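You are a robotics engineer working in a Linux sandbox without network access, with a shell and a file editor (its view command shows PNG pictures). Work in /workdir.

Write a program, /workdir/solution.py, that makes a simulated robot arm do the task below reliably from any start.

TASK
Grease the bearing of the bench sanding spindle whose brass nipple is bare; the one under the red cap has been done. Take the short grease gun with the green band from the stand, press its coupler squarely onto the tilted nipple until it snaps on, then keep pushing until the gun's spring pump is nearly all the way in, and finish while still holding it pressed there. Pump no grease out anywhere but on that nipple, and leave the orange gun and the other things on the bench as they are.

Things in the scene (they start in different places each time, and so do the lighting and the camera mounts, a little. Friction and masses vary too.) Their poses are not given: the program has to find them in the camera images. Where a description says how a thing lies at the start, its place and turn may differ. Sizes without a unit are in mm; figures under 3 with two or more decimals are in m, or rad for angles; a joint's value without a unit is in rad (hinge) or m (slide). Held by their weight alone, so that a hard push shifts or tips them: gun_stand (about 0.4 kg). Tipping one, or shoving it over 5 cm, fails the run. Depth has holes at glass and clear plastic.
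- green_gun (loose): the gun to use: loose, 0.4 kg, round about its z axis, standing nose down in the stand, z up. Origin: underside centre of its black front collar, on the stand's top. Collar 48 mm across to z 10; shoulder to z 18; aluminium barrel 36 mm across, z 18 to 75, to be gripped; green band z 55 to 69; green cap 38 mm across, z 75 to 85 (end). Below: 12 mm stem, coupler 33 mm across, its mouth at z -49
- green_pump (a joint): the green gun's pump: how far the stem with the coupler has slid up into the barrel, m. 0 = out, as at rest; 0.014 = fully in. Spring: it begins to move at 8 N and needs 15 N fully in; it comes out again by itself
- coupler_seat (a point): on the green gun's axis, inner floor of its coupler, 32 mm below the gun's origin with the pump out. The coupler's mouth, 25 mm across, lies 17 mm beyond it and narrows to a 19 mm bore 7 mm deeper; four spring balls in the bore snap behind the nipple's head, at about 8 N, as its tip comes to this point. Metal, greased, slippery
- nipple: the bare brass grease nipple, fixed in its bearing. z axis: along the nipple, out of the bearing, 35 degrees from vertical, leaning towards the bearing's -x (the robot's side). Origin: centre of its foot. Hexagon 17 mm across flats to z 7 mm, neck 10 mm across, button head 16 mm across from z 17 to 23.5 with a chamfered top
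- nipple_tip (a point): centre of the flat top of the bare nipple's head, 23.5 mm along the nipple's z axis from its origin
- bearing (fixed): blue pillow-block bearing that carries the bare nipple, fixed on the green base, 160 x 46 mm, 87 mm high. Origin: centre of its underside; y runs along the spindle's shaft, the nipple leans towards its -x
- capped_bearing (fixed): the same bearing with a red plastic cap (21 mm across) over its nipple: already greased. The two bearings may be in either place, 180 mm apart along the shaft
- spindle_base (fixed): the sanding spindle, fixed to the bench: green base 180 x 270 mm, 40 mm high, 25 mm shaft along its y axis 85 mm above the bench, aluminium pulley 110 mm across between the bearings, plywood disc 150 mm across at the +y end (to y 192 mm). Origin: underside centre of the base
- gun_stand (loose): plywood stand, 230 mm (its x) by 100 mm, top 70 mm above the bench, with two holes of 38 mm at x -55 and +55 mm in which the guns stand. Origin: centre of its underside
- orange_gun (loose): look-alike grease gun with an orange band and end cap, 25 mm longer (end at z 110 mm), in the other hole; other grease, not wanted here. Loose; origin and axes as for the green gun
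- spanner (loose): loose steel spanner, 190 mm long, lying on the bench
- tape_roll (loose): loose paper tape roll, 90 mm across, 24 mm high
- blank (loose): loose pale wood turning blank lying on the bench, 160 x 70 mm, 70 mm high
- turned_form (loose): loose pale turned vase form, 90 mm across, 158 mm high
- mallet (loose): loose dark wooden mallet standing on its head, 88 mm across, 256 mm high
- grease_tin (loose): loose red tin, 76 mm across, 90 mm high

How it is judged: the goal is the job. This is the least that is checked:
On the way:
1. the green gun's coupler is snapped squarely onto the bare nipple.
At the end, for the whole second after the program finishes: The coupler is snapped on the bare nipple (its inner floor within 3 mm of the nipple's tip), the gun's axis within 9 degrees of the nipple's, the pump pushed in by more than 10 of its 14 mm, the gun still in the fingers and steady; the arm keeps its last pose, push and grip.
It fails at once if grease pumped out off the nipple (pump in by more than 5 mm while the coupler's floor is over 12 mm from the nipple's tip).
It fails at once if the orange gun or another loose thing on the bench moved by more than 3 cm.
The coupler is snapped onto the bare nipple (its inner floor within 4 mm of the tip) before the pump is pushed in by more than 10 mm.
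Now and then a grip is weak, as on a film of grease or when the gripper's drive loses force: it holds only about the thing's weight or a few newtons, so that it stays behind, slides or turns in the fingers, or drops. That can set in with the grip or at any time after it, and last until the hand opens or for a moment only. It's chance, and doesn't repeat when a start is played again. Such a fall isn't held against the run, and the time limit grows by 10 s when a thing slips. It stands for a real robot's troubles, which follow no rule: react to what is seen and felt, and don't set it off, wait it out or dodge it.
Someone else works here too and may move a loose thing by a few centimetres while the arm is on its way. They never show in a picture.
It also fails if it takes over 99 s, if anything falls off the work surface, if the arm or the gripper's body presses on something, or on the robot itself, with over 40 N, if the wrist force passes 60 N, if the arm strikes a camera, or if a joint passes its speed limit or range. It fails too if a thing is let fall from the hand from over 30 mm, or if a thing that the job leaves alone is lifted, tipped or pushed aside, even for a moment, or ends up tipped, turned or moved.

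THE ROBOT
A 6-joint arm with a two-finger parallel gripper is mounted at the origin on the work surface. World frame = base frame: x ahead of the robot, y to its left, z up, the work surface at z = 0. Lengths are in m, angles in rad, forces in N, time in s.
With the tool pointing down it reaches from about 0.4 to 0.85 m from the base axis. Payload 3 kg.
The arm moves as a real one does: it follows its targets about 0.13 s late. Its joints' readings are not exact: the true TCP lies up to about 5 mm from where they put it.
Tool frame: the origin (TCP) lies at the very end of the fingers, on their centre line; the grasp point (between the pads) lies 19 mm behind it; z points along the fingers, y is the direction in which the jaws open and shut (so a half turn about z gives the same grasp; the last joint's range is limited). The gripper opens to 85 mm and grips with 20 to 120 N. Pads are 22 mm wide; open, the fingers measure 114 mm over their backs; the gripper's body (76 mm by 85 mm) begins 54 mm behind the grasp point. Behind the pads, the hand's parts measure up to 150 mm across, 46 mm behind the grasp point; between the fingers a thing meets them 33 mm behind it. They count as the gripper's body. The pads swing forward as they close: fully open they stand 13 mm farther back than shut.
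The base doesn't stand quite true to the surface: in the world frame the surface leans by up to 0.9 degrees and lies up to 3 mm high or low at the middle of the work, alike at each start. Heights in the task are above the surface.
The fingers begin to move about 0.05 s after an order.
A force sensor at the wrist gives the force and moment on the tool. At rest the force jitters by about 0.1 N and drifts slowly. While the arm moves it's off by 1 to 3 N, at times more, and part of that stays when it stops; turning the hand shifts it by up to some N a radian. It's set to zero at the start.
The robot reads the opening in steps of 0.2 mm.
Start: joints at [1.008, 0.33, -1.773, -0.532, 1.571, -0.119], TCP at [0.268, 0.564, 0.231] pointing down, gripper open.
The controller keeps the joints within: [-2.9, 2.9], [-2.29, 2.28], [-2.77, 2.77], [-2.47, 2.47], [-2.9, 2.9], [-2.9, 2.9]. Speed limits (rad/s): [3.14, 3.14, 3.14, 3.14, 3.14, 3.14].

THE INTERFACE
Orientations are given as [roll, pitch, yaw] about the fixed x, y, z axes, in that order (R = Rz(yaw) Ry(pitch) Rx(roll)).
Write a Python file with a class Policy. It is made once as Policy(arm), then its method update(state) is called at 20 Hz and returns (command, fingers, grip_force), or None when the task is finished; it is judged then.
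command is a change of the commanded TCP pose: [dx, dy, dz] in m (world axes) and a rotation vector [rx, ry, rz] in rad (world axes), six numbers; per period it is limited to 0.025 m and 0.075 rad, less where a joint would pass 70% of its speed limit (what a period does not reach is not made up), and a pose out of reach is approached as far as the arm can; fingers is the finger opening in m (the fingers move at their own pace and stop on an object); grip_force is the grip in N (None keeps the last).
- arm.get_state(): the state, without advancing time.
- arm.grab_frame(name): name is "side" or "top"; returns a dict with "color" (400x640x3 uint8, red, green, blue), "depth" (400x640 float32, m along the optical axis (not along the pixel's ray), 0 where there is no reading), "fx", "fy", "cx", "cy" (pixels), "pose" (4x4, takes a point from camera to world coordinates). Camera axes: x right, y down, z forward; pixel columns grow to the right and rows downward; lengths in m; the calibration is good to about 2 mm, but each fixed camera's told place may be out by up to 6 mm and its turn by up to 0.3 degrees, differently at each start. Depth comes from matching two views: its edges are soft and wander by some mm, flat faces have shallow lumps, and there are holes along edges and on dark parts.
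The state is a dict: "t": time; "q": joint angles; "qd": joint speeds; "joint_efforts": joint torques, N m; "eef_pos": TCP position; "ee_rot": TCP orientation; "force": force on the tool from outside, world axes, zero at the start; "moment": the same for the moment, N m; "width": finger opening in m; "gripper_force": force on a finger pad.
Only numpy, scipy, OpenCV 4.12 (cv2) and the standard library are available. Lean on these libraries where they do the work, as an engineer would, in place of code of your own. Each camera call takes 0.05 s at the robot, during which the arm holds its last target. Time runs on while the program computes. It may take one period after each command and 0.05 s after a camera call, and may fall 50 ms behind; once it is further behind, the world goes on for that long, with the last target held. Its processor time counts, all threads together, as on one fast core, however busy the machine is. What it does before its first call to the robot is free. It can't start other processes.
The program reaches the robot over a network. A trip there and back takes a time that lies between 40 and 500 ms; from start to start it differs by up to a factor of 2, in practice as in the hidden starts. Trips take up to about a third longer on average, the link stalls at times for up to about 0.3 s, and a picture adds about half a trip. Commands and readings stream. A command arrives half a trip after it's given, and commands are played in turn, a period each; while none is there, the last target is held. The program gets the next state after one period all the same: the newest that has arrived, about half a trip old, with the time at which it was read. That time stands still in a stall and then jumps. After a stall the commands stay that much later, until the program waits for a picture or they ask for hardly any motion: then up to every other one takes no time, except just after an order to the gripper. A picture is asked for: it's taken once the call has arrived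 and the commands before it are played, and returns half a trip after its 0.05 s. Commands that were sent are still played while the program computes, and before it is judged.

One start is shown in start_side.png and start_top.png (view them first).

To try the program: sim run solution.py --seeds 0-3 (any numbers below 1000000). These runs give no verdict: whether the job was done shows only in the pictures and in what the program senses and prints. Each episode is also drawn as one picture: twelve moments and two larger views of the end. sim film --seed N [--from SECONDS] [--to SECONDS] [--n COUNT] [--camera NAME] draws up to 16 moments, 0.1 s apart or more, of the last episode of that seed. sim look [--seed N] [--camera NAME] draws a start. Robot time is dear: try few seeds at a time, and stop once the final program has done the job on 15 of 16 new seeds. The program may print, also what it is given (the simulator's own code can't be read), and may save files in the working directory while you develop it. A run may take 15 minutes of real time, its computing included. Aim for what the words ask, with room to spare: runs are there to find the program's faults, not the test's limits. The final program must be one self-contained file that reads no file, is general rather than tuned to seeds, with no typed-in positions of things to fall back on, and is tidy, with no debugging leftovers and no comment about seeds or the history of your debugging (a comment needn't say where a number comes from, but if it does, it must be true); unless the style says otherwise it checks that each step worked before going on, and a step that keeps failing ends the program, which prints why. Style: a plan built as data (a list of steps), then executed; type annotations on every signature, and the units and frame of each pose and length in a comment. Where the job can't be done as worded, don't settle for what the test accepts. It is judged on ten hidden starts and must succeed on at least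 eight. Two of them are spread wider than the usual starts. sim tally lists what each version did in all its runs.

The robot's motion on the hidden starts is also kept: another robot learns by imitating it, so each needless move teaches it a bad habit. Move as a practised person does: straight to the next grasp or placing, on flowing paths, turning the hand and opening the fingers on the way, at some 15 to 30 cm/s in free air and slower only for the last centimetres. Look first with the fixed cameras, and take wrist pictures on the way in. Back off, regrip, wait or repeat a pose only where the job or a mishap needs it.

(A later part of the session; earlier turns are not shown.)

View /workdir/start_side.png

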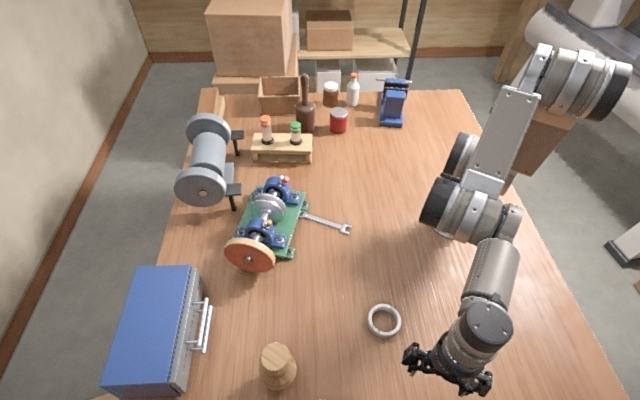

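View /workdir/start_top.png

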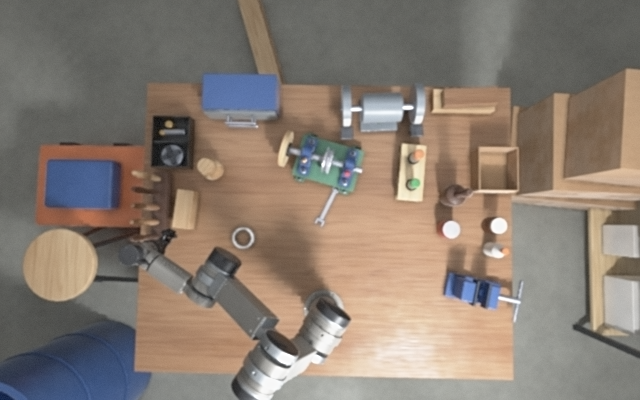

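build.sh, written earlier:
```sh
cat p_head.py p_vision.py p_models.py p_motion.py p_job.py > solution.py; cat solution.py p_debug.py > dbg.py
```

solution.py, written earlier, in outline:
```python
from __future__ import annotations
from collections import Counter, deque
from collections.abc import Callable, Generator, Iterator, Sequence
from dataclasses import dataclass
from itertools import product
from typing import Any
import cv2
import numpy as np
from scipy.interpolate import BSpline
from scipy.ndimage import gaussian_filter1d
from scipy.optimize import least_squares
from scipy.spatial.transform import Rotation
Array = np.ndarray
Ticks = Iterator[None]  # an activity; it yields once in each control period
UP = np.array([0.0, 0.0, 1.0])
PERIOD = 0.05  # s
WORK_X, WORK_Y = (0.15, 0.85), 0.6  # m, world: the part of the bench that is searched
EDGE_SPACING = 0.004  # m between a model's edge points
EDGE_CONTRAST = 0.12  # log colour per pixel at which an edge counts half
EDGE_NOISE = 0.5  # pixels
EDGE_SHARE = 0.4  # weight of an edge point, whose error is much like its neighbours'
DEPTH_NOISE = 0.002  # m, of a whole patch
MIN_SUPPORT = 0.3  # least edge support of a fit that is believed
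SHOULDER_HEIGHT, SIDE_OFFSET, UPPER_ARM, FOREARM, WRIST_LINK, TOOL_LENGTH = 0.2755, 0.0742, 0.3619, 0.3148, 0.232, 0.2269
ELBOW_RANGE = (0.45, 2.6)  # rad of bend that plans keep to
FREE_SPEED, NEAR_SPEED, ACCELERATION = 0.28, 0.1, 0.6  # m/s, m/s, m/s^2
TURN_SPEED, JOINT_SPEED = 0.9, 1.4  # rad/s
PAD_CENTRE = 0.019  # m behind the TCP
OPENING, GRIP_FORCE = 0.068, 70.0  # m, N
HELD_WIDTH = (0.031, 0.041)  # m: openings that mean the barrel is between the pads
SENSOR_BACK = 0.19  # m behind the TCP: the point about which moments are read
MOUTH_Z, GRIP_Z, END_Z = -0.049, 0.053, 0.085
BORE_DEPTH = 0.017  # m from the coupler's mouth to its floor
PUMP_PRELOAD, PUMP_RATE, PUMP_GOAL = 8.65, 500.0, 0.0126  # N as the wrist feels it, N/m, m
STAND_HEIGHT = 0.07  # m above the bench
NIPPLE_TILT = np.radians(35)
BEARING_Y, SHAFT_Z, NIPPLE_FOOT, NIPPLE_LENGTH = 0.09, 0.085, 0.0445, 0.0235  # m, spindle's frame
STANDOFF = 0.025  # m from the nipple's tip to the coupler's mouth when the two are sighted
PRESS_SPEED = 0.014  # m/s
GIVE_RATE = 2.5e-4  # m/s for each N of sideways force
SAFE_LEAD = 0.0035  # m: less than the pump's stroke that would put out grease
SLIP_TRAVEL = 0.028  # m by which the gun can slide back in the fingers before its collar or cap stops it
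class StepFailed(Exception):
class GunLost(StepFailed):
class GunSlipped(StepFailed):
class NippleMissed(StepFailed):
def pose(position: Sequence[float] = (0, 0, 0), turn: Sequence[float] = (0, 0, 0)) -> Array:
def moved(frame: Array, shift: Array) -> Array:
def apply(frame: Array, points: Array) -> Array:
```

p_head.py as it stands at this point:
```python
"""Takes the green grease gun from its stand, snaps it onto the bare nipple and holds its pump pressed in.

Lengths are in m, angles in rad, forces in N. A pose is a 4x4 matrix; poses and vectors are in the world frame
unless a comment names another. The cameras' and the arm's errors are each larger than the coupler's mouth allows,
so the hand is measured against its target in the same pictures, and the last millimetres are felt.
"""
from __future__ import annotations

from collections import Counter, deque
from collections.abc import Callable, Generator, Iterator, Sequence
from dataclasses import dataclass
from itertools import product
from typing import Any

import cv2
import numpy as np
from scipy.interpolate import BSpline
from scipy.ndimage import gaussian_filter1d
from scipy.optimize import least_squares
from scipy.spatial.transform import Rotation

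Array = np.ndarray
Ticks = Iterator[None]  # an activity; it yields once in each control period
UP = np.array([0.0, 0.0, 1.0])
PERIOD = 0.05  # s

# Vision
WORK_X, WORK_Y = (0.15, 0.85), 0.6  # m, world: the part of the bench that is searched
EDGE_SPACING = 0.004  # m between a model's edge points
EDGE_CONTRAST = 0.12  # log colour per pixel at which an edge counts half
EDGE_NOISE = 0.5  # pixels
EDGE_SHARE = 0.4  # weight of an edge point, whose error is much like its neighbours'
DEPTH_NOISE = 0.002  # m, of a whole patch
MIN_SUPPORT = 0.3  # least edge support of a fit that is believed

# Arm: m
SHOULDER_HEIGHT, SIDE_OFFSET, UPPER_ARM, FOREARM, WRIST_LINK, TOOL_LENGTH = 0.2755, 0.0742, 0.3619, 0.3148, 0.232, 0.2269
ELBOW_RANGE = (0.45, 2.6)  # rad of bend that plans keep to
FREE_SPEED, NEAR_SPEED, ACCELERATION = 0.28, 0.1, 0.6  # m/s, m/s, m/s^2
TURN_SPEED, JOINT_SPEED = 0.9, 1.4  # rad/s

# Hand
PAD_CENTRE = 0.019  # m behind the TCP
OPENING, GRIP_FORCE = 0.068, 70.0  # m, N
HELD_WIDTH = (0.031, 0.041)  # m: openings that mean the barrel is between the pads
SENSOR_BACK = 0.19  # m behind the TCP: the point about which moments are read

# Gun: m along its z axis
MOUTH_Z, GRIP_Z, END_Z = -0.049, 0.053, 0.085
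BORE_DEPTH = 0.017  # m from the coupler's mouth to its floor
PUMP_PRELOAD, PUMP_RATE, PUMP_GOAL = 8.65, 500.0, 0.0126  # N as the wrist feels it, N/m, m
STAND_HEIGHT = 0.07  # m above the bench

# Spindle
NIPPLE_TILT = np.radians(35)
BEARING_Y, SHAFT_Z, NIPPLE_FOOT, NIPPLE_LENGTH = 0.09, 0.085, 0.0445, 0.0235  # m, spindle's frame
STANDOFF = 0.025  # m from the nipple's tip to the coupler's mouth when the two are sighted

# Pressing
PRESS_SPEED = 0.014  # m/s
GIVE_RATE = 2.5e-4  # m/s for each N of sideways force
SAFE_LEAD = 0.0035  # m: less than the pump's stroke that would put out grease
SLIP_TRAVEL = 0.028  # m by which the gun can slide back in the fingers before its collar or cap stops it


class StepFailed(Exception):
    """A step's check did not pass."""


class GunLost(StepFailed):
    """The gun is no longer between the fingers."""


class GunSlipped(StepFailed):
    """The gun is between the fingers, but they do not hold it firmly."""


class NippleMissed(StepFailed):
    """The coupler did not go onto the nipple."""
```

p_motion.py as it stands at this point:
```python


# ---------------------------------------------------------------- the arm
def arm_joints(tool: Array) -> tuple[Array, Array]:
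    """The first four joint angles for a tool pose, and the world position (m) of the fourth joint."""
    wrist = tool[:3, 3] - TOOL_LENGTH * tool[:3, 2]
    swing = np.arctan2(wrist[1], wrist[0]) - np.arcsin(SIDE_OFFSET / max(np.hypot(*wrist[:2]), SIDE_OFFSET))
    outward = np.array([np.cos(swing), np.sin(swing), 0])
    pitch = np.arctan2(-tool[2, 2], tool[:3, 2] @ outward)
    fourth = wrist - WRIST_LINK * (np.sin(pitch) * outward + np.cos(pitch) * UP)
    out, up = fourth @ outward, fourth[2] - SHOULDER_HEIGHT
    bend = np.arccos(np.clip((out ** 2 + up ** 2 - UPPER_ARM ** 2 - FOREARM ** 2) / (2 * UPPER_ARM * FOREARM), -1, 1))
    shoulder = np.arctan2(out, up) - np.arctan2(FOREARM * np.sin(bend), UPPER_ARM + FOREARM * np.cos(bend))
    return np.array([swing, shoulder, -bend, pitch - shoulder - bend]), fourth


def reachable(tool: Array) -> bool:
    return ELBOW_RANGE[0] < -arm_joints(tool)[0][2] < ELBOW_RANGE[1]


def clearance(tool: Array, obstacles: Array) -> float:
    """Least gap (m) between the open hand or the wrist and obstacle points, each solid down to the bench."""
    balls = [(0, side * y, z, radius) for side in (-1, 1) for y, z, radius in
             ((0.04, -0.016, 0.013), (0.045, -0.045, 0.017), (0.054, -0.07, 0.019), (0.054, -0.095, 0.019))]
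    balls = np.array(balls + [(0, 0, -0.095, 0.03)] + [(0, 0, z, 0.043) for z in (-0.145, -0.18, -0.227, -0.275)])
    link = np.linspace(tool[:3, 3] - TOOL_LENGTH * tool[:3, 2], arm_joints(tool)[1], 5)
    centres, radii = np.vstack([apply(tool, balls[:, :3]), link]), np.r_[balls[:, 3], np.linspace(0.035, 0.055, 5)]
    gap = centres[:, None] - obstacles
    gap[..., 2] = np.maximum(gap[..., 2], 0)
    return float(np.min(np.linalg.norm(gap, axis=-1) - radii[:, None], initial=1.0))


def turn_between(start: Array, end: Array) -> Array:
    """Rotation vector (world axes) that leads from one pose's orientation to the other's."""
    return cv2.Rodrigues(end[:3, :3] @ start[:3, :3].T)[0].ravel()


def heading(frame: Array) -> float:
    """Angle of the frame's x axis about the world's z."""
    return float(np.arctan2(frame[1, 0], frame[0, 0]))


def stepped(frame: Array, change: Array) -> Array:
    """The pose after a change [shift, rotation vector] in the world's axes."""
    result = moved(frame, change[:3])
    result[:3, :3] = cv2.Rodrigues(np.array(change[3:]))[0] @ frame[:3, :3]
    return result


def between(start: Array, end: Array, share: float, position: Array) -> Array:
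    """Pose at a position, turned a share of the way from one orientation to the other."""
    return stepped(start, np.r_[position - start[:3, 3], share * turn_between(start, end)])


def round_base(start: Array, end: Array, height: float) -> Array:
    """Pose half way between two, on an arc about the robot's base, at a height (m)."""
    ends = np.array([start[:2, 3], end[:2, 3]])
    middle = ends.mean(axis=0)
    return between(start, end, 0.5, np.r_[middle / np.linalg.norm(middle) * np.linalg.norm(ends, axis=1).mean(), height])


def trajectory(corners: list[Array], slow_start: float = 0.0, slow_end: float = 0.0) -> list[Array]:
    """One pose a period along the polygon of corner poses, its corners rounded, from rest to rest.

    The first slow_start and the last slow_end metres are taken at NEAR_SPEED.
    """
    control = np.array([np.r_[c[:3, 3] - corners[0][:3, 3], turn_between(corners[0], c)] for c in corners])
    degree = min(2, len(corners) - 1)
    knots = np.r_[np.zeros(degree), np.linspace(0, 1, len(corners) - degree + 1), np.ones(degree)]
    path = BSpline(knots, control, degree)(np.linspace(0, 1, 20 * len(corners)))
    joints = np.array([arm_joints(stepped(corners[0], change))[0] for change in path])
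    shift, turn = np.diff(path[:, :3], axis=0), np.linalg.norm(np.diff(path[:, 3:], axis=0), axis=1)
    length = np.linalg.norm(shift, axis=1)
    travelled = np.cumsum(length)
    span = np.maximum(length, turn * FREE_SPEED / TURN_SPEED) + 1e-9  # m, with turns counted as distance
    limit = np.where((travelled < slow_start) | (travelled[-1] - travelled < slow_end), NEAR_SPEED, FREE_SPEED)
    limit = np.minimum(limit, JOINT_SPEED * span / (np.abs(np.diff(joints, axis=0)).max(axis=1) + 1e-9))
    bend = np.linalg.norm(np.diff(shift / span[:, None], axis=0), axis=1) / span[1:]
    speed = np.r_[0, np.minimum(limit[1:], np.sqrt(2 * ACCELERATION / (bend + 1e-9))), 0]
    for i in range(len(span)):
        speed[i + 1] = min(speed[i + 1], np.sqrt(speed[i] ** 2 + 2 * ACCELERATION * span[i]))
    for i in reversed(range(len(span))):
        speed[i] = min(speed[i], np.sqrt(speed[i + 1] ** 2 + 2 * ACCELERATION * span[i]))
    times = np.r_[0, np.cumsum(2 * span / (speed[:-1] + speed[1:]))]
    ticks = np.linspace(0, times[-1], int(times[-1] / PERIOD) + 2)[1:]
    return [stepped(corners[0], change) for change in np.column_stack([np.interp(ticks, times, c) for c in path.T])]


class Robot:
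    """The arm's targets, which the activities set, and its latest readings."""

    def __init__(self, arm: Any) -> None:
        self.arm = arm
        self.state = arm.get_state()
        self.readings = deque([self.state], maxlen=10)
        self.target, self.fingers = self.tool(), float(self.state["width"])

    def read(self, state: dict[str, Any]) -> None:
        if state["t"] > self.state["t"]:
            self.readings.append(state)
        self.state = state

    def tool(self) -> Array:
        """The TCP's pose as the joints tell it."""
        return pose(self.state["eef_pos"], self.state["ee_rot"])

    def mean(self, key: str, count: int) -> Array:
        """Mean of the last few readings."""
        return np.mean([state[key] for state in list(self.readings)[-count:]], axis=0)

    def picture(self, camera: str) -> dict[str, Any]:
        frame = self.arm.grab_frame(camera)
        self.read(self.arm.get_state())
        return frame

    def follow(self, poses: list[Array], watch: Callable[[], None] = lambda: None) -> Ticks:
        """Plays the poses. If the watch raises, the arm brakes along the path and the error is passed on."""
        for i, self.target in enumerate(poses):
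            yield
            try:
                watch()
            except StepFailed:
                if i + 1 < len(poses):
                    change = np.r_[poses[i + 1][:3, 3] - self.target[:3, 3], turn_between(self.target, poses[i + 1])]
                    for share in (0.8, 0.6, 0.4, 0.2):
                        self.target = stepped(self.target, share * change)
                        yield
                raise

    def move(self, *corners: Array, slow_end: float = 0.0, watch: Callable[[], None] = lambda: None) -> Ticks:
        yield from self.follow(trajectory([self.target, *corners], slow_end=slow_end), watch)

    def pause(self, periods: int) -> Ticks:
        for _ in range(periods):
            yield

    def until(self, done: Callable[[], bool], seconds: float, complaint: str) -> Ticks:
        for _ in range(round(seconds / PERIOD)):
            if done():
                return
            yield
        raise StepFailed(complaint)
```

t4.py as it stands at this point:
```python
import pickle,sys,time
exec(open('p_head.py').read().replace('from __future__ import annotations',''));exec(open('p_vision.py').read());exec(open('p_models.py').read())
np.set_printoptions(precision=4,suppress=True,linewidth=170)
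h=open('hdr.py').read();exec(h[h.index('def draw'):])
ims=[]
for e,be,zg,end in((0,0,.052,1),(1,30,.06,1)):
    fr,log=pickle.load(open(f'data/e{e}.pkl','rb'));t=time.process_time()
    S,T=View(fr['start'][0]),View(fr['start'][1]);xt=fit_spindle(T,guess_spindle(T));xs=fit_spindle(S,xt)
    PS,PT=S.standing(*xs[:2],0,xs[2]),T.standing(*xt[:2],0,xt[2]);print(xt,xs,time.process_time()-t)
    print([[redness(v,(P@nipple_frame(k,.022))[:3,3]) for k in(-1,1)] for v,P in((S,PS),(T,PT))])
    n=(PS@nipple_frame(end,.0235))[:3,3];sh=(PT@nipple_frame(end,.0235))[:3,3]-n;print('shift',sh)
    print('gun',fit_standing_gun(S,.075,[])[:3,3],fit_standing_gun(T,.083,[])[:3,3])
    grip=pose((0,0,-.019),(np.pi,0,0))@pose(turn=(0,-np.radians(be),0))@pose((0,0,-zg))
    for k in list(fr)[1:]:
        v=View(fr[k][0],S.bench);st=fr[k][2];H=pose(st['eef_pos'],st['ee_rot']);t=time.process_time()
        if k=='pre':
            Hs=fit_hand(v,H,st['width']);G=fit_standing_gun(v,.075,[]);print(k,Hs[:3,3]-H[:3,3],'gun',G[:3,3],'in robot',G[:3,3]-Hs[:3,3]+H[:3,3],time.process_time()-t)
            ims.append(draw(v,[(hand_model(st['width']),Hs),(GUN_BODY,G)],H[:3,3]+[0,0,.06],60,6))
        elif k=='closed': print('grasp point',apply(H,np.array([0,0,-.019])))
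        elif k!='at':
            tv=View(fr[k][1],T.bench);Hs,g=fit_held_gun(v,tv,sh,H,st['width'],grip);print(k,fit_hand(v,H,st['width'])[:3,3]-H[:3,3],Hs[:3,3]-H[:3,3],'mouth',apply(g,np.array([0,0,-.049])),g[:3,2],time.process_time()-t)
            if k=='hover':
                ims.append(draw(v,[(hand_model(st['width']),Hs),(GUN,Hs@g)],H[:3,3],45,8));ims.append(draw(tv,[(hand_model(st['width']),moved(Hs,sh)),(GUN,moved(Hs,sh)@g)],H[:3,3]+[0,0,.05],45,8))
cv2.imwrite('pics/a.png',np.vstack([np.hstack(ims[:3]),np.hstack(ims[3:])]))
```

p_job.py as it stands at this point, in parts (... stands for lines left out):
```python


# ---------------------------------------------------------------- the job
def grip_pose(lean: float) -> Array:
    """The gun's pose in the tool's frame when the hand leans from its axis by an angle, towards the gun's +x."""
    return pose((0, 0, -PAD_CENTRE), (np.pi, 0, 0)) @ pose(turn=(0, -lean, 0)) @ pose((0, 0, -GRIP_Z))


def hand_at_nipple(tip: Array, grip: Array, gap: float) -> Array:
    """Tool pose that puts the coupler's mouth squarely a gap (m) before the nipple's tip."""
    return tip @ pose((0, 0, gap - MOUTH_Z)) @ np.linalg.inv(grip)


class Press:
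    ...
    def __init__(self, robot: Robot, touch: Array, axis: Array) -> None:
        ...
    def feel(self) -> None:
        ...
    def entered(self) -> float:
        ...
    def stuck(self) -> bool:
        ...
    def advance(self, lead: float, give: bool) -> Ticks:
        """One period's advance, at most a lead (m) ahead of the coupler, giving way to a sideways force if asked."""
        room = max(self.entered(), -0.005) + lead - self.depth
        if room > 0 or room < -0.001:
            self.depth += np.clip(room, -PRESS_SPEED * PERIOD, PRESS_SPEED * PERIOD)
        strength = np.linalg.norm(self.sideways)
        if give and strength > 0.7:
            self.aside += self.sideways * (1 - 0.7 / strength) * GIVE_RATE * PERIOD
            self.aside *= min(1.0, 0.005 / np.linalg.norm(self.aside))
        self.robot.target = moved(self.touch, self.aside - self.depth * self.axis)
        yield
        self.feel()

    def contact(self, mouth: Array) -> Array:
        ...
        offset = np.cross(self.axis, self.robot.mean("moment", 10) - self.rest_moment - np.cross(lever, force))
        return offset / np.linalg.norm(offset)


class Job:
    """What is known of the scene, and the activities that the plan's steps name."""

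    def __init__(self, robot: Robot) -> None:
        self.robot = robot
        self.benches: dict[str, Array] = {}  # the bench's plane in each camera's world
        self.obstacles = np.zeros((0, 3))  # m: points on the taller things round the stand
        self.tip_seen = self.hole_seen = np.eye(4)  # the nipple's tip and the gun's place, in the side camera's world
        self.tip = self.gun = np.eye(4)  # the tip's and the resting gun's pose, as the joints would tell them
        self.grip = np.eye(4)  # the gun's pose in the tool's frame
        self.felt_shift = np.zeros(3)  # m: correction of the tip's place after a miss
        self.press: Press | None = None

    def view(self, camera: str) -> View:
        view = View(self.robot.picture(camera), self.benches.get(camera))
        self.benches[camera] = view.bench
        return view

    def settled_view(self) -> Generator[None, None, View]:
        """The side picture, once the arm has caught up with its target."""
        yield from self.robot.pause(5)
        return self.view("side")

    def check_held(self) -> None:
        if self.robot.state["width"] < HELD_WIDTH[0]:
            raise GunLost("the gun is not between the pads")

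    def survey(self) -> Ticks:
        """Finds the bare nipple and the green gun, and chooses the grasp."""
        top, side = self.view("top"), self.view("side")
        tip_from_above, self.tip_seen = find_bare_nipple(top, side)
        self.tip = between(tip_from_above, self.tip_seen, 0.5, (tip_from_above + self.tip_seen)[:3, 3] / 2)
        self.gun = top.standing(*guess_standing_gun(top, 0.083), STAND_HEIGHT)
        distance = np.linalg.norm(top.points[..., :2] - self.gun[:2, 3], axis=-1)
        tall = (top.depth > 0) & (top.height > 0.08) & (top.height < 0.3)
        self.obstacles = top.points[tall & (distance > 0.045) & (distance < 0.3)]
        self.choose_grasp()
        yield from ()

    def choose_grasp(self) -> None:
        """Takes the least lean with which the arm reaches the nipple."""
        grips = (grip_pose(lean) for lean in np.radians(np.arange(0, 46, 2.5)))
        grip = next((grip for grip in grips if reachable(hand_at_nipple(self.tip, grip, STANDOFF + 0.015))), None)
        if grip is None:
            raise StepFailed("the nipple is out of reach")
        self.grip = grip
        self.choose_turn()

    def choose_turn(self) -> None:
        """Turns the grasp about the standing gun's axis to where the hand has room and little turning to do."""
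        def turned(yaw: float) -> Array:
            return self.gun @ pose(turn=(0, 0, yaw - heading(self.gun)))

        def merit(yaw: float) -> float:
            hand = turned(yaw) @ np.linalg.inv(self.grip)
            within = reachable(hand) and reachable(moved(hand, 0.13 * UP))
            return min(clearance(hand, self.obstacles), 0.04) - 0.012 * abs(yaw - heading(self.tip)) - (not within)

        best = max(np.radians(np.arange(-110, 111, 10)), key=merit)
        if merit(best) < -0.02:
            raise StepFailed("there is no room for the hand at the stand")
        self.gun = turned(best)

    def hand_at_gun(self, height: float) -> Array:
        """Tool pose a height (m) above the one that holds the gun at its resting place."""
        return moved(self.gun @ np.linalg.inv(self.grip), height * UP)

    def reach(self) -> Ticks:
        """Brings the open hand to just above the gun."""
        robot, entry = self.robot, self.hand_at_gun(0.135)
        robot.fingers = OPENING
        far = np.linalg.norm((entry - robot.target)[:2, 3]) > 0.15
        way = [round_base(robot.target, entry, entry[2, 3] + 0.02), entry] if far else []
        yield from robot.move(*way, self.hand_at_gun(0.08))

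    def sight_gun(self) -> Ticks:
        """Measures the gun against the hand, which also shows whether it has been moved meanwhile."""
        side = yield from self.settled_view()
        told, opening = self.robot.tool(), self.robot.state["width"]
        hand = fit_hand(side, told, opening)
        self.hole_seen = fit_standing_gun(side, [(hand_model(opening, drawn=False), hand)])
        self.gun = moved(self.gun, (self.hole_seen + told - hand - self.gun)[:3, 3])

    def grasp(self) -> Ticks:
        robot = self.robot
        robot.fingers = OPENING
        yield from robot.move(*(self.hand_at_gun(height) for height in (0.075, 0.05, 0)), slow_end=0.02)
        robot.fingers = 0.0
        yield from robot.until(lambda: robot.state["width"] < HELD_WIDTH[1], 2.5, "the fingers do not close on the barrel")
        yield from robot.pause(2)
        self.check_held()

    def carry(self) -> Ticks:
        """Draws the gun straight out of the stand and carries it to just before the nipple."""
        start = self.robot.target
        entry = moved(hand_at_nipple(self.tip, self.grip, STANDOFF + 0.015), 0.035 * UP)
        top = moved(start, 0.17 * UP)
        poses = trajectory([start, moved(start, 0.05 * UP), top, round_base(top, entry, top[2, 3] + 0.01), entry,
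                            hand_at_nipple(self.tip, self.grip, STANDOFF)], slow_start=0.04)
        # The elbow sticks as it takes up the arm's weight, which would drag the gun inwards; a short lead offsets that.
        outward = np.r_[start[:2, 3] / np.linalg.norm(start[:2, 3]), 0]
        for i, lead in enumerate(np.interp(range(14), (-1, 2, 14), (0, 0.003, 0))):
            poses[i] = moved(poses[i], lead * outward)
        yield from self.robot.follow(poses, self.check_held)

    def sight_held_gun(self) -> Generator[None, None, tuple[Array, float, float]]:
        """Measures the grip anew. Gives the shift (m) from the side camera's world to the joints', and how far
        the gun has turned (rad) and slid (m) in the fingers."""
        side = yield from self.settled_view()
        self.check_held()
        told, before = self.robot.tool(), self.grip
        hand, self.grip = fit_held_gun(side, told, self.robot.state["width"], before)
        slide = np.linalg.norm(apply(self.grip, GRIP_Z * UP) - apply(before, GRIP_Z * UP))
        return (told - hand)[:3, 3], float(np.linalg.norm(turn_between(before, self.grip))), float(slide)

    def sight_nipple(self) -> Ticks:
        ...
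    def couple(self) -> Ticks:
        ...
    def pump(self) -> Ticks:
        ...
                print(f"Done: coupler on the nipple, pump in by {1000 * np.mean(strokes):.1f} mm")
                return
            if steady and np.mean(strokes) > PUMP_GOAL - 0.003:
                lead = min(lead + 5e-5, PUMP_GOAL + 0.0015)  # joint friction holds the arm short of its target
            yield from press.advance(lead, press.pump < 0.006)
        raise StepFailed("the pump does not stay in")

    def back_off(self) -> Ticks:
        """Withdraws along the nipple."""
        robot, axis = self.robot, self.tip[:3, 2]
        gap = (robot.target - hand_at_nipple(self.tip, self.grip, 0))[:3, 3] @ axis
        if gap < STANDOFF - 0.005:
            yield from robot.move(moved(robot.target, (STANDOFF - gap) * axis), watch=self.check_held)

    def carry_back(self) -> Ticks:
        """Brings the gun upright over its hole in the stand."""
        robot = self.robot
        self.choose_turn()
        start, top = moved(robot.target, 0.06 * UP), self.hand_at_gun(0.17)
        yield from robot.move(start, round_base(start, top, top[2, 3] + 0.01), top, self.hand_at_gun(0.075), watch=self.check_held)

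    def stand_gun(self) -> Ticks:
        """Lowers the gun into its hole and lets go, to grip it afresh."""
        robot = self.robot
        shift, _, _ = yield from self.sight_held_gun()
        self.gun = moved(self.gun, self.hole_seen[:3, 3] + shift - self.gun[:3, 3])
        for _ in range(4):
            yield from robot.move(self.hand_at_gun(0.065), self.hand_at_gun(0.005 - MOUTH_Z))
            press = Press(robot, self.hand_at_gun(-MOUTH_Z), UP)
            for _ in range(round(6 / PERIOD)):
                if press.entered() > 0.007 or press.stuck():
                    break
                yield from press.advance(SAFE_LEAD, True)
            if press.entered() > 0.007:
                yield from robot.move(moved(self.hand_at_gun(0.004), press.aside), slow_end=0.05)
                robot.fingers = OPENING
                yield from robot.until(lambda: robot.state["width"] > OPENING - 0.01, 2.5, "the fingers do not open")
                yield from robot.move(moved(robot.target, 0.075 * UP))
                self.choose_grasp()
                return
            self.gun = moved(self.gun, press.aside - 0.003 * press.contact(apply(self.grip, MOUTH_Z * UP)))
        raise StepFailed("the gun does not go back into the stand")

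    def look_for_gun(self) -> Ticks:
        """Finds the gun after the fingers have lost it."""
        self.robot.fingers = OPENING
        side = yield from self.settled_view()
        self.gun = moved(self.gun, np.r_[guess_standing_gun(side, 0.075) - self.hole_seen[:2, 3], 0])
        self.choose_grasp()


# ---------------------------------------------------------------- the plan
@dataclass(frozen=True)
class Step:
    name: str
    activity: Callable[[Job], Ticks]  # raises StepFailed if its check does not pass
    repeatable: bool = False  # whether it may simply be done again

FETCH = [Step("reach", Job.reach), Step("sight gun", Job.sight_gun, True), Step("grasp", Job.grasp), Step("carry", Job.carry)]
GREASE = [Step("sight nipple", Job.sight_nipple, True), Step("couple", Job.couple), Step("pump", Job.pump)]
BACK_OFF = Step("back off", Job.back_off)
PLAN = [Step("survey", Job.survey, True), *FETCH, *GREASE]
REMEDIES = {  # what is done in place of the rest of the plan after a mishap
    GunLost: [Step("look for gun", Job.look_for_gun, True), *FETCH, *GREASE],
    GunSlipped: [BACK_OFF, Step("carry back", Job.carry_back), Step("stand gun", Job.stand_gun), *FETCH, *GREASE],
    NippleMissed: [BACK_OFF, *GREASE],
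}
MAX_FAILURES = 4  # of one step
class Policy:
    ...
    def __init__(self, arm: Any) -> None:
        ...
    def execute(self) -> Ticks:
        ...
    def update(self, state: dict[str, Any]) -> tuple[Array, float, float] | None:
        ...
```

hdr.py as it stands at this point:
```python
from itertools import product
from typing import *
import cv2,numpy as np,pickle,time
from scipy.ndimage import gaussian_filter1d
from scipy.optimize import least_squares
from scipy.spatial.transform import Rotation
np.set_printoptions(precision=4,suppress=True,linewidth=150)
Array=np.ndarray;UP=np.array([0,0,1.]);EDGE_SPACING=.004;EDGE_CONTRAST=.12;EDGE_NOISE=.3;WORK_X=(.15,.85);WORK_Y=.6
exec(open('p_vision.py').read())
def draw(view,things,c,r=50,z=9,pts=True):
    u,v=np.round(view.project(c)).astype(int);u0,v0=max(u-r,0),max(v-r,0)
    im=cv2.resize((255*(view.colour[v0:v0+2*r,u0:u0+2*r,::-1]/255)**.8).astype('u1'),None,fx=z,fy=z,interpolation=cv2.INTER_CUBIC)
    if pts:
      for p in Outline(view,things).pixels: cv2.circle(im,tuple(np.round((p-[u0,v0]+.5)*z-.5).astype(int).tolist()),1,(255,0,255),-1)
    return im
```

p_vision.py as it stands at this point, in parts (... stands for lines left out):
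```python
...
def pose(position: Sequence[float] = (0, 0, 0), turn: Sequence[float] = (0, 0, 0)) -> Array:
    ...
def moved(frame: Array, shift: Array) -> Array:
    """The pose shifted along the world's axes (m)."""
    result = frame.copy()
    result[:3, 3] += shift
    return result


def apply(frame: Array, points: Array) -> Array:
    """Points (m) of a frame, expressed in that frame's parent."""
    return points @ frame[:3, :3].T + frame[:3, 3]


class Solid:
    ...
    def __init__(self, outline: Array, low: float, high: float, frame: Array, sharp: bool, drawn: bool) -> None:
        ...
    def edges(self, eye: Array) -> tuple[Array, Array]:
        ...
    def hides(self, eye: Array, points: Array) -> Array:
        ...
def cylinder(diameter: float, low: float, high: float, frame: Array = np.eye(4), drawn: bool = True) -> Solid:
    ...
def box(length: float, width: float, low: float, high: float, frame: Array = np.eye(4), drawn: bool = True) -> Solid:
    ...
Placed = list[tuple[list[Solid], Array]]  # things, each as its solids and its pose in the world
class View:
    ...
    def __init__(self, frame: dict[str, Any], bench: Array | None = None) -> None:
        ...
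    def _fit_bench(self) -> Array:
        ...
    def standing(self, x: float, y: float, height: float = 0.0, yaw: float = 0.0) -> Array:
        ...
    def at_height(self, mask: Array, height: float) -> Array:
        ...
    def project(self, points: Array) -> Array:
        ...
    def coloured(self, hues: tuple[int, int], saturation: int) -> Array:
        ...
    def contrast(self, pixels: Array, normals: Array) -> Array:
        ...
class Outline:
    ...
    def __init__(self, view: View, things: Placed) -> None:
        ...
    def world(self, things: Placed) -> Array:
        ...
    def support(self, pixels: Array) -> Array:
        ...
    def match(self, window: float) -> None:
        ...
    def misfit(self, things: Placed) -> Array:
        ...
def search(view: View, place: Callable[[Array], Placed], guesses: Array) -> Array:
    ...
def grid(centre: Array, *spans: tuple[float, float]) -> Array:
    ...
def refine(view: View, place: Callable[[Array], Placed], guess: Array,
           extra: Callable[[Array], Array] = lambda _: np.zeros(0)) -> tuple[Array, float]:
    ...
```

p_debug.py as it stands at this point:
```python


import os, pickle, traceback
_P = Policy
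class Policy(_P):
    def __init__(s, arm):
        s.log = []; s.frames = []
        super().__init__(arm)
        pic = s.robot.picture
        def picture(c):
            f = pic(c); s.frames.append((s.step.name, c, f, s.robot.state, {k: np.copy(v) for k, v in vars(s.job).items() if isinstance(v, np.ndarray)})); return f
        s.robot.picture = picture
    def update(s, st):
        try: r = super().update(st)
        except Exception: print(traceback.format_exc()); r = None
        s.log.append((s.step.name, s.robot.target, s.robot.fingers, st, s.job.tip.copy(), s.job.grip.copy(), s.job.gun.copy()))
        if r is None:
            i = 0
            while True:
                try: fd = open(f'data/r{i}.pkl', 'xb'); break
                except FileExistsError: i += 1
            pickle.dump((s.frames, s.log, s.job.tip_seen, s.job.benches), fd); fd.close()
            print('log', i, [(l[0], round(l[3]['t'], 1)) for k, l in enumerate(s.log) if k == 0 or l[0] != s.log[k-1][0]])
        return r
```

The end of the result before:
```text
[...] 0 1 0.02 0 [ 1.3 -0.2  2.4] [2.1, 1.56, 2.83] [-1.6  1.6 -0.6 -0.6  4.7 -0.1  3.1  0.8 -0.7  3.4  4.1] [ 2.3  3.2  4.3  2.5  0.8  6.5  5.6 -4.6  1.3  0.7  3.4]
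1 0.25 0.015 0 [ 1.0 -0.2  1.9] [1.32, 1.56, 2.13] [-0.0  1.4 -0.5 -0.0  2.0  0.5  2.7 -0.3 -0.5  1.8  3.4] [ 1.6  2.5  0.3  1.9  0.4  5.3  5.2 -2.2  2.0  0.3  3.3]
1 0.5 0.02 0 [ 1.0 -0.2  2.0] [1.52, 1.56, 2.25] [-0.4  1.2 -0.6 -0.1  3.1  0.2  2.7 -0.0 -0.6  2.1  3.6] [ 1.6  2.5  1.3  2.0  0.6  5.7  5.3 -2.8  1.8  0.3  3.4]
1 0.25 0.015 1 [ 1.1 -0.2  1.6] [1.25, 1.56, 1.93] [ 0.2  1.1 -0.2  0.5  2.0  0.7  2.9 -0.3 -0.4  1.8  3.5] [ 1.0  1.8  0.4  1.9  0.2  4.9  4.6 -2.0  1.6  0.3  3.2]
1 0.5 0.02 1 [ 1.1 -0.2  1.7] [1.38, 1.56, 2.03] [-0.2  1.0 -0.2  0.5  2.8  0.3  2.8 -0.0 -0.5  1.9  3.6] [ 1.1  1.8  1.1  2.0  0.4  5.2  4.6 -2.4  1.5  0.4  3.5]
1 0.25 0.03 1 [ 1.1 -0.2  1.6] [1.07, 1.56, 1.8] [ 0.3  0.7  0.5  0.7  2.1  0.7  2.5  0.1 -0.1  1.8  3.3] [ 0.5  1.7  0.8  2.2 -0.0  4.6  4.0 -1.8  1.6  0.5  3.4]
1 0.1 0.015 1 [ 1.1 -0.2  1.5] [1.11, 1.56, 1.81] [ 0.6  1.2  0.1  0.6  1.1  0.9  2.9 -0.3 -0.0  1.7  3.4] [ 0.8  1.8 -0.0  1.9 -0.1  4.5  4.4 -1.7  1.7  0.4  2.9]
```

```bash
cd /workdir; cat > paths.py <<'E'
from solution import *
import pickle,time
np.set_printoptions(precision=2,suppress=True,linewidth=200)
class Arm:
    def get_state(s): return dict(t=0,eef_pos=np.array([.268,.564,.231]),ee_rot=np.array([np.pi,0,1.127]),width=.035)
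rng=np.random.default_rng(0);O=[]
for i in range(150):
    r=Robot(Arm());j=Job(r);sp=pose((rng.uniform(.45,.69),rng.uniform(0,.22),0),(0,0,rng.uniform(-.45,.45)));j.tip=sp@nipple_frame(rng.choice([-1,1]),.0235)
    j.gun=pose((rng.uniform(.32,.68),rng.uniform(-.42,-.17),.07));a=rng.uniform(-.6,.6)+np.pi*rng.integers(2);c=j.gun[:3,3]+.11*np.array([np.cos(a),np.sin(a),0])
    j.obstacles=np.array([c+[.019*np.cos(b),.019*np.sin(b),.11] for b in np.arange(0,6.3,.5)])
    try:j.choose_grasp()
    except StepFailed as e: print(e,j.tip[:3,3],j.gun[:3,3]);continue
    o=[np.degrees(np.arctan2(-j.grip[0,2],-j.grip[2,2])),np.degrees(heading(j.gun)-heading(j.tip))]
    for act in(j.reach,lambda:r.move(j.hand_at_gun(0)),j.carry):
        P=[r.target for _ in act()];Q=np.array([arm_joints(p)[0] for p in P])
        if act in(j.reach,j.carry):
            o+=[-Q[:,2].min(),-Q[:,2].max(),abs(np.diff(Q,axis=0)).max()*20,len(P)/20,min(clearance(p,j.obstacles) for p in P)*1e3]
    M=np.array([apply(p@j.grip,MOUTH_Z*UP) for p in P]);far=np.linalg.norm(M[:,:2]-j.gun[:2,3],axis=1)>.03;L=apply(np.linalg.inv(sp),M);ov=(abs(L[:,0])<.06)&(abs(L[:,1])<.2)&(np.linalg.norm(M-j.tip[:3,3],axis=1)>.05)
    near=np.linalg.norm(M[:,:2]-c[:2],axis=1)<.055
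    o+=[M[far,2].min(),M[ov,2].min(initial=.3),M[near,2].min(initial=.3)];O.append(o)
O=np.array(O);print('lean dyaw | bendmax bendmin qd T clr | same carry | mouthz overspindle overorange');print(O.min(0),np.median(O,0),np.percentile(O,90,0),O.max(0),sep='\n')
E
python3 paths.py; python3 - <<'E'
import pickle,numpy as np
for r in range(1,12):
    fr,log,tips,B=pickle.load(open(f'data/r{r}.pkl','rb'));a=[l for l in log if l[0]=='reach'][0][6];b=[l for l in log if l[0]=='grasp'][0][6];print(r,((b-a)[:3,3]*1e3).round())
E
```

```text
there is no room for the hand at the stand [0.62 0.02 0.14] [ 0.32 -0.21  0.07]
there is no room for the hand at the stand [0.62 0.22 0.14] [ 0.32 -0.24  0.07]
lean dyaw | bendmax bendmin qd T clr | same carry | mouthz overspindle overorange
[ -0.   -32.23   1.81   0.83   0.44   3.3   44.44   2.14   0.75   0.7    2.15  18.6    0.16   0.19   0.19]
[ 5.    0.23  1.96  1.78  0.51  4.   72.92  2.57  1.76  1.22  2.85 62.19  0.16  0.19  0.3 ]
[25.    4.62  2.24  1.78  0.62  4.35 82.97  2.6   2.13  1.39  3.42 77.42  0.16  0.3   0.3 ]
[ 32.5  105.88   2.43   1.78   0.74   4.5   87.07   2.62   2.29   1.42   4.    82.29   0.16   0.3    0.3 ]
1 [-5. -5. -1.]
2 [ 8. -7.  1.]
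3 [-2.  3. -2.]
4 [ 2.  4. -9.]
5 [9. 0. 3.]
6 [ 4.  1. -8.]
7 [  2.  -2. -10.]
8 [-1.  2.  3.]
9 [-4.  0. -7.]
10 [ 2. -1. -7.]
11 [7. 3. 0.]
```

```bash
cd /workdir; python3 - <<'E'
def sub(s,a,b):
    assert a in s,a
    return s.replace(a,b)
def cut(s,a,b,new):
    i=s.index(a);j=s.index(b,i);return s[:i]+new+s[j:]
s=open('p_head.py').read()
s=sub(s,"ELBOW_RANGE = (0.45, 2.6)  # rad of bend that plans keep to","""ELBOW_LEAST, ELBOW_PLANNED, ELBOW_MOST = 0.45, 2.6, 2.69  # rad of bend; plans leave room for later corrections
WRIST_RANGE = np.array([2.4, 2.8, 2.8])  # rad either way, joints 4 to 6""")
s=sub(s,"STANDOFF = 0.025","AIM_OFFSET = np.array([0.001, 0.0, 0.0015])  # m, nipple's frame: how far, on average, the tip is felt from where it is seen\nSTANDOFF = 0.025")
s=sub(s,"PRESS_SPEED = 0.014  # m/s","PRESS_SPEED = 0.015  # m/s\nFEEDBACK_DELAY = 0.7  # s from a command to the reading that shows it, roughly")
s=sub(s,"class GunSlipped",'''class GunFallen(StepFailed):
    """The gun is neither in the hand nor in the stand."""


class GunSlipped''')
open('p_head.py','w').write(s)

s=open('p_motion.py').read()
s=sub(s,'"""The first four joint angles for','"""The joint angles for')
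s=sub(s,"    return np.array([swing, shoulder, -bend, pitch - shoulder - bend]), fourth","""    turned = pose(turn=(0, pitch, swing))[:3, :3].T @ tool[:3, :3]  # the tool's axes in the wrist link's frame
    fifth, sixth = np.arctan2(turned[0, 2], -turned[1, 2]), np.arctan2(turned[2, 1], turned[2, 0])
    return np.array([swing, shoulder, -bend, pitch - shoulder - bend, fifth, sixth]), fourth""")
s=cut(s,"def reachable","def clearance",'''def reachable(tool: Array, most_bend: float = ELBOW_PLANNED) -> bool:
    joints = arm_joints(tool)[0]
    return bool(ELBOW_LEAST < -joints[2] < most_bend and np.all(np.abs(joints[3:]) < WRIST_RANGE) and joints[4] > 0.35)


''')
s=sub(s,"    gap = centres[:, None] - obstacles\n","""    near = np.all(obstacles > centres.min(axis=0) - (0.1, 0.1, 0.055), axis=1)
    near &= np.all(obstacles[:, :2] < centres[:, :2].max(axis=0) + 0.1, axis=1)
    gap = centres[:, None] - obstacles[near]
""")
s=sub(s,"    shift, turn = np.diff","""    if np.any(np.abs(joints[:, 2:]) > (2.75, 2.45, 2.88, 2.88)):
        raise StepFailed("the way there is beyond the joints' range")
    shift, turn = np.diff""")
open('p_motion.py','w').write(s)

s=open('p_models.py').read()
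s+='''

def fit_lying_gun(view: View, before: View) -> Array:
    """Pose, in this camera's world, of the green gun lying where the earlier picture had none; its x points up."""
    raised = (view.height > before.height + 0.015) & (before.depth > 0) & (view.height < 0.12)
    core = largest_patch(view.on_bench & raised & view.coloured(GREEN, 75), 10, "the fallen gun")
    middle = view.at_height(core, float(np.median(view.height[core]))).mean(axis=0)

    def lying(x: Array) -> Array:
        """x holds the green end's x and y, the height of what it lies on (m) and the coupler's heading."""
        return view.standing(x[0], x[1], x[2] + 0.02, x[3]) @ pose(turn=(0, -np.pi / 2 - 0.06, 0)) @ pose((0, 0, -0.07))

    def most_like(guesses: Array) -> Array:
        return guesses[np.argmax(likeness(view, np.array([lying(x) for x in guesses])))]

    level = min((0.0, 0.04, STAND_HEIGHT), key=lambda height: abs(height - np.median(before.height[core])))
    found = most_like(grid(np.r_[middle[:2], level, 0], (0.008, 0.004), (0.008, 0.004), (0, 1), (np.pi, 0.13)))
    found = most_like(grid(found, (0.006, 0.002), (0.006, 0.002), (0, 1), (0.12, 0.04)))
    free = np.eye(4)[[0, 1, 3]]
    change, _ = refine(view, lambda x: [(GUN, lying(found + x @ free))], np.zeros(3), lambda x: x / (0.003, 0.003, 0.05))
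    gun = lying(found + change @ free)
    if likeness(view, gun[None])[0] < 0.9:
        raise StepFailed("the fallen gun does not lie flat in plain view")
    return gun
'''
open('p_models.py','w').write(s)

s=open('p_job.py').read()
s=cut(s,"def grip_pose","def hand_at_nipple",'''def grip_pose(lean: float, back: float = PAD_CENTRE) -> Array:
    """The gun's pose in the tool's frame when the hand leans from its axis by an angle, towards the gun's +x.

    The gun's axis crosses the pads a length back (m) from the fingertips.
    """
    return pose((0, 0, -back), (np.pi, 0, 0)) @ pose(turn=(0, -lean, 0)) @ pose((0, 0, -GRIP_Z))


''')
s=sub(s,"""            self.depth += np.clip(room, -PRESS_SPEED * PERIOD, PRESS_SPEED * PERIOD)""","""            self.depth += np.clip(room, -PRESS_SPEED * PERIOD, min(PRESS_SPEED, lead / FEEDBACK_DELAY) * PERIOD)""")
s=cut(s,"    def __init__(self, robot: Robot) -> None:\n        self.robot = robot\n        self.benches","    def settled_view",'''    def __init__(self, robot: Robot) -> None:
        self.robot = robot
        self.home = robot.target  # tool pose that leaves the cameras a clear view
        self.first: dict[str, View] = {}  # each camera's first picture
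        self.obstacles = np.zeros((0, 3))  # m: points on the things on the bench, but for the green gun
        self.tip_seen = self.hole_seen = np.eye(4)  # the nipple's tip and the gun's place, in the side camera's world
        self.top_to_side = np.zeros(3)  # m: shift from the top camera's world to the side camera's
        self.side_to_arm = np.zeros(3)  # m: shift from the side camera's world to the one that the joints tell
        self.felt_shift = np.zeros(3)  # m: correction of the tip's place after a miss
        self.tip = self.hole = self.gun = np.eye(4)  # the tip, the gun's place in the stand, and where it rests now
        self.grip = self.grip_taken = np.eye(4)  # the gun's pose in the tool's frame: now, and as it was grasped
        self.press: Press | None = None

    def view(self, camera: str) -> View:
        view = View(self.robot.picture(camera), self.first[camera].bench if camera in self.first else None)
        self.first.setdefault(camera, view)
        return view

''')
s=cut(s,"        tip_from_above, self.tip_seen","    def hand_at_gun",'''        tip_from_above, self.tip_seen = find_bare_nipple(top, side)
        self.top_to_side = (self.tip_seen - tip_from_above)[:3, 3]
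        self.tip = between(tip_from_above, self.tip_seen, 0.5, self.tip_seen[:3, 3] - self.top_to_side / 2)
        self.hole = top.standing(*guess_standing_gun(top, 0.083), STAND_HEIGHT)
        others = np.linalg.norm(top.points[..., :2] - self.hole[:2, 3], axis=-1) > 0.045
        self.obstacles = top.points[top.on_bench & others & (top.height > 0.018) & (top.height < 0.3)]
        self.choose_grasp()
        yield from ()

    def can_grease(self, grip: Array, most_bend: float = ELBOW_PLANNED) -> bool:
        """Whether the arm can make the whole stroke onto the nipple with this grip."""
        gaps = (STANDOFF + 0.015, -BORE_DEPTH - PUMP_GOAL)
        return all(reachable(hand_at_nipple(self.tip, grip, gap), most_bend) for gap in gaps)

    def turn_at_stand(self, grip: Array) -> Array | None:
        """The gun's pose in the stand, turned about its axis to where the hand has room and little turning to do."""
        def merit(gun: Array) -> float:
            hand = gun @ np.linalg.inv(grip)
            if not (reachable(hand) and reachable(moved(hand, 0.13 * UP))):
                return -1.0
            room = clearance(hand, self.obstacles)
            return min(room, 0.032) - 0.012 * abs(heading(gun) - heading(self.tip)) if room > 0.008 else -1.0

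        yaws = np.radians(np.arange(-110, 111, 10)) - heading(self.hole)
        best = max((self.hole @ pose(turn=(0, 0, yaw)) for yaw in yaws), key=merit)
        return best if merit(best) > -1 else None

    def choose_grasp(self) -> None:
        """Takes the least lean with which the arm can both grasp the gun in the stand and grease the nipple."""
        for grip in map(grip_pose, np.radians(np.arange(0, 46, 2.5))):
            if self.can_grease(grip) and (gun := self.turn_at_stand(grip)) is not None:
                self.gun, self.grip = gun, grip
                return
        raise StepFailed("no grasp suits both the stand and the nipple")

''')
s=cut(s,"    def reach(self)","    def sight_gun",'''    def reach(self) -> Ticks:
        """Brings the open hand to just above the gun."""
        robot, above = self.robot, self.hand_at_gun(0.08)
        robot.fingers = OPENING
        entry = at_level(above, TRAVEL_LEVEL)
        way = [round_base(robot.target, entry, TRAVEL_LEVEL + 0.02), entry]
        if np.linalg.norm((above - robot.target)[:2, 3]) < 0.06:
            way = []
        elif robot.target[2, 3] < TRAVEL_LEVEL - 0.02:
            way.insert(0, at_level(robot.target, TRAVEL_LEVEL + 0.02))
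        yield from robot.move(*way, above)

''')
s=sub(s,"""        self.gun = moved(self.gun, (self.hole_seen + told - hand - self.gun)[:3, 3])
""","""        self.side_to_arm = (told - hand)[:3, 3]
        self.hole = self.gun = placed(self.gun, self.hole_seen[:3, 3] + self.side_to_arm)
""")
s=sub(s,"        robot.fingers = OPENING\n        yield from robot.move(*(self.hand","        self.grip_taken = self.grip\n        yield from robot.move(*(self.hand")
s=sub(s,"top = moved(start, 0.17 * UP)","top = at_level(start, CARRY_LEVEL)")
s=sub(s,'"""Draws the gun straight out of the stand and','"""Lifts the gun straight up, out of the stand, and')
s=cut(s,"    def sight_held_gun","    def back_off",'''    def sight_held_gun(self) -> Ticks:
        """Measures the hand, and the gun in it."""
        side = yield from self.settled_view()
        self.check_held()
        told = self.robot.tool()
        hand, self.grip = fit_held_gun(side, told, self.robot.state["width"], self.grip)
        self.side_to_arm = (told - hand)[:3, 3]
        self.tip = placed(self.tip, apply(self.tip_seen, AIM_OFFSET) + self.side_to_arm + self.felt_shift)

    def sight_nipple(self) -> Ticks:
        """Measures the gun against the nipple. One that has slipped is squared up, and has to stay so."""
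        for most_turn in (0.1, 0.06):
            before = self.grip
            yield from self.sight_held_gun()
            across, _, along = apply(np.linalg.inv(self.grip) @ self.grip_taken, GRIP_Z * UP) - GRIP_Z * UP
            sound = abs(across) < 0.008 and abs(along) < 0.015 and self.robot.mean("gripper_force", 3) > GRIP_FORCE / 5
            if not sound or not self.can_grease(self.grip, ELBOW_MOST):
                break
            if np.linalg.norm(turn_between(before, self.grip)) < most_turn:
                return
            yield from self.robot.move(hand_at_nipple(self.tip, self.grip, STANDOFF), watch=self.check_held)
        raise GunSlipped("the gun has slipped in the fingers")

    def seen_seated(self, pump: float) -> Generator[None, None, bool]:
        """Whether the side camera shows the coupler squarely on the nipple, the pump being in by a stroke (m)."""
        yield from self.sight_held_gun()
        gun = np.linalg.inv(self.tip) @ self.robot.tool() @ self.grip  # in the tip's frame
        floor = apply(gun, (MOUTH_Z + BORE_DEPTH + pump) * UP)
        return bool(np.hypot(floor[0], floor[1]) < 0.007 and abs(floor[2]) < 0.007 and gun[2, 2] > np.cos(np.radians(7)))

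    def couple(self) -> Ticks:
        """Presses the coupler on until the balls are felt to snap behind the nipple's head."""
        robot, axis = self.robot, self.tip[:3, 2]
        touch = hand_at_nipple(self.tip, self.grip, 0)
        yield from robot.move(moved(touch, 0.014 * axis), moved(touch, 0.005 * axis))
        self.press = press = Press(robot, touch, axis)
        peak = 0.0  # N
        for _ in range(round(16 / PERIOD)):
            self.check_held()
            peak = max(peak, press.push)
            if peak > 2.5 and press.push < -0.5 and press.entered() > 0.006:
                return  # past the head, the balls draw the coupler on
            if press.stuck() or press.entered() > BORE_DEPTH + (SLIP_TRAVEL if peak > 2.5 else 0.002):
                break
            yield from press.advance(SAFE_LEAD, True)
        if press.stuck() and press.entered() > 0.01 and (yield from self.seen_seated(press.pump)):
            return
        if press.stuck() and press.entered() < 0.006:
            self.felt_shift += press.aside + 0.005 * press.contact(apply(self.grip, MOUTH_Z * UP))
        raise NippleMissed("the coupler did not snap on")

    def pump(self) -> Ticks:
        """Pushes the pump nearly in, short of its hard stop, and stays there."""
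        press, lead, seat = self.press, PUMP_GOAL, BORE_DEPTH + 0.004
        strokes: deque[float] = deque(maxlen=8)  # m
        for _ in range(round(14 / PERIOD)):
            self.check_held()
            if press.entered() > BORE_DEPTH + SLIP_TRAVEL:
                raise GunSlipped("the gun slides back in the fingers")
            if press.pump > 0.002:
                seat = min(seat, press.entered())
            strokes.append(press.pump)
            steady = len(strokes) == strokes.maxlen and abs(np.polyfit(range(len(strokes)), strokes, 1)[0]) < 6e-5
            if steady and np.mean(strokes) > PUMP_GOAL - 0.0012:
                if press.entered() < seat + 0.0025:
                    print(f"Done: the coupler is on the nipple and the pump in by {1000 * np.mean(strokes):.1f} mm")
                    return
                if not (yield from self.seen_seated(press.pump)):
                    raise GunSlipped("the gun has slipped askew")
                seat = press.entered()
                strokes.clear()
            elif steady and np.mean(strokes) > PUMP_GOAL - 0.003:
                lead = min(lead + 5e-5, PUMP_GOAL + 0.0015)  # joint friction holds the arm short of its target
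            yield from press.advance(lead, press.pump < 0.006)
        raise StepFailed("the pump does not stay in")

''')
s=sub(s,"""        gap = (robot.target - hand_at_nipple(self.tip, self.grip, 0))[:3, 3] @ axis
""","""        gap = (robot.target - hand_at_nipple(self.tip, self.grip_taken, 0))[:3, 3] @ axis
""")
s=cut(s,"    def carry_back","        for _ in range(4):",'''    def carry_back(self) -> Ticks:
        """Brings the gun upright over its hole in the stand."""
        robot, gun = self.robot, self.turn_at_stand(self.grip)
        if gun is None:
            raise StepFailed("the gun cannot be put back the way it lies in the hand")
        self.gun = gun
        start, top = moved(robot.target, 0.06 * UP), self.hand_at_gun(0.17)
        yield from robot.move(start, round_base(start, top, top[2, 3] + 0.01), top, self.hand_at_gun(0.075),
                              watch=self.check_held)

    def stand_gun(self) -> Ticks:
        """Lowers the gun into its hole and lets go, to grip it afresh."""
        robot = self.robot
        yield from self.sight_held_gun()
        self.gun = placed(self.gun, self.hole_seen[:3, 3] + self.side_to_arm)
''')
s=cut(s,"    def look_for_gun","# ---------------------------------------------------------------- the plan",'''    def look_in_stand(self) -> Ticks:
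        """Checks whether the lost gun has stayed in the stand."""
        self.robot.fingers = OPENING
        yield from self.robot.pause(5)
        side = yield from self.settled_view()
        try:
            gun = fit_standing_gun(side, [])
        except StepFailed as failure:
            raise GunFallen("the gun is not in the stand") from failure
        if np.linalg.norm((gun - self.hole_seen)[:3, 3]) > 0.06:
            raise GunFallen("the gun is not in the stand")
        self.hole = placed(self.hole, gun[:3, 3] + self.side_to_arm)
        self.choose_grasp()

    def find_fallen_gun(self) -> Ticks:
        """Finds the gun where it lies, clearing the view if need be, and chooses a grasp from above and behind."""
        robot = self.robot
        try:
            gun = fit_lying_gun(self.view("top"), self.first["top"])
        except StepFailed:
            start = at_level(robot.target, CARRY_LEVEL)
            yield from robot.move(start, round_base(start, self.home, CARRY_LEVEL), at_level(self.home, CARRY_LEVEL))
            yield from robot.pause(5)
            gun = fit_lying_gun(self.view("top"), self.first["top"])
        self.gun = moved(gun, self.top_to_side + self.side_to_arm)
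        for lean, spin in product(np.radians(np.arange(45, 96, 5)), (0, np.pi)):
            self.grip = pose(turn=(0, 0, spin)) @ grip_pose(lean, 0.01)
            hand = self.hand_at_gun(0)
            within = reachable(hand) and reachable(at_level(hand, CARRY_LEVEL)) and self.can_grease(self.grip)
            if within and clearance(hand, self.obstacles) > 0.002:
                return
        raise StepFailed("the fallen gun cannot be grasped where it lies")


''')
s=cut(s,"FETCH = [","MAX_FAIL",'''REACH, GRASP, CARRY = Step("reach", Job.reach), Step("grasp", Job.grasp), Step("carry", Job.carry)
BACK_OFF = Step("back off", Job.back_off)
FETCH = [REACH, Step("sight gun", Job.sight_gun, repeatable=True), GRASP, CARRY]
GREASE = [Step("sight nipple", Job.sight_nipple, repeatable=True), Step("couple", Job.couple), Step("pump", Job.pump)]
PLAN = [Step("survey", Job.survey, repeatable=True), *FETCH, *GREASE]
REMEDIES = {  # what is done in place of the rest of the plan after a mishap
    GunLost: [Step("look in stand", Job.look_in_stand), *FETCH, *GREASE],
    GunFallen: [Step("find fallen gun", Job.find_fallen_gun), REACH, GRASP, CARRY, *GREASE],
    GunSlipped: [BACK_OFF, Step("carry back", Job.carry_back), Step("stand gun", Job.stand_gun), *FETCH, *GREASE],
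    NippleMissed: [BACK_OFF, *GREASE],
}
''')
open('p_job.py','w').write(s)
s=open('p_vision.py').read()
s=sub(s,"def apply(",'''def placed(frame: Array, position: Array) -> Array:
    """The pose with the same orientation at another position (m)."""
    return moved(frame, position - frame[:3, 3])


def at_level(frame: Array, z: float) -> Array:
    """The pose moved straight up or down to a world z (m)."""
    return moved(frame, (z - frame[2, 3]) * UP)


def apply(''')
open('p_vision.py','w').write(s)
s=open('p_head.py').read()
s=sub(s,"TURN_SPEED, JOINT","TRAVEL_LEVEL, CARRY_LEVEL = 0.24, 0.28  # m, world z of the TCP that clears the things: empty, and with the gun\nTURN_SPEED, JOINT")
open('p_head.py','w').write(s)
s=open('p_debug.py').read().replace("s.job.benches","{k:v.bench for k,v in s.job.first.items()}");open('p_debug.py','w').write(s)
s=open('paths.py').read().replace("j.gun=pose(","j.hole=j.gun=pose(");open('paths.py','w').write(s)
E
sh build.sh; python3 paths.py; python3 - <<'E'
from solution import *
import pickle
for r in(6,7,11):
    log=pickle.load(open(f'data/r{r}.pkl','rb'))[1]
    print(np.abs([arm_joints(pose(l[3]['eef_pos'],l[3]['ee_rot']))[0]-l[3]['q'] for l in log]).max(0).round(3))
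E
```

```text
lean dyaw | bendmax bendmin qd T clr | same carry | mouthz overspindle overorange
[  -0.   -102.05    1.82    0.71    0.48    3.3    42.18    2.14    0.62    0.72    2.15   17.3     0.16    0.19    0.2 ]
[ 5.   -0.35  1.96  1.78  0.51  3.98 73.93  2.56  1.75  1.24  2.88 62.2   0.16  0.19  0.3 ]
[27.5   4.02  2.31  1.78  0.64  4.35 82.97  2.59  2.14  1.39  3.45 77.25  0.16  0.3   0.3 ]
[37.5  92.37  2.47  1.78  0.81  4.45 87.07  2.61  2.28  1.41  4.   82.29  0.16  0.3   0.3 ]
[0.    0.    0.    0.    0.    1.071]
[0.    0.    0.    0.    0.    0.558]
[0.  0.  0.  0.  0.  0.8]
```

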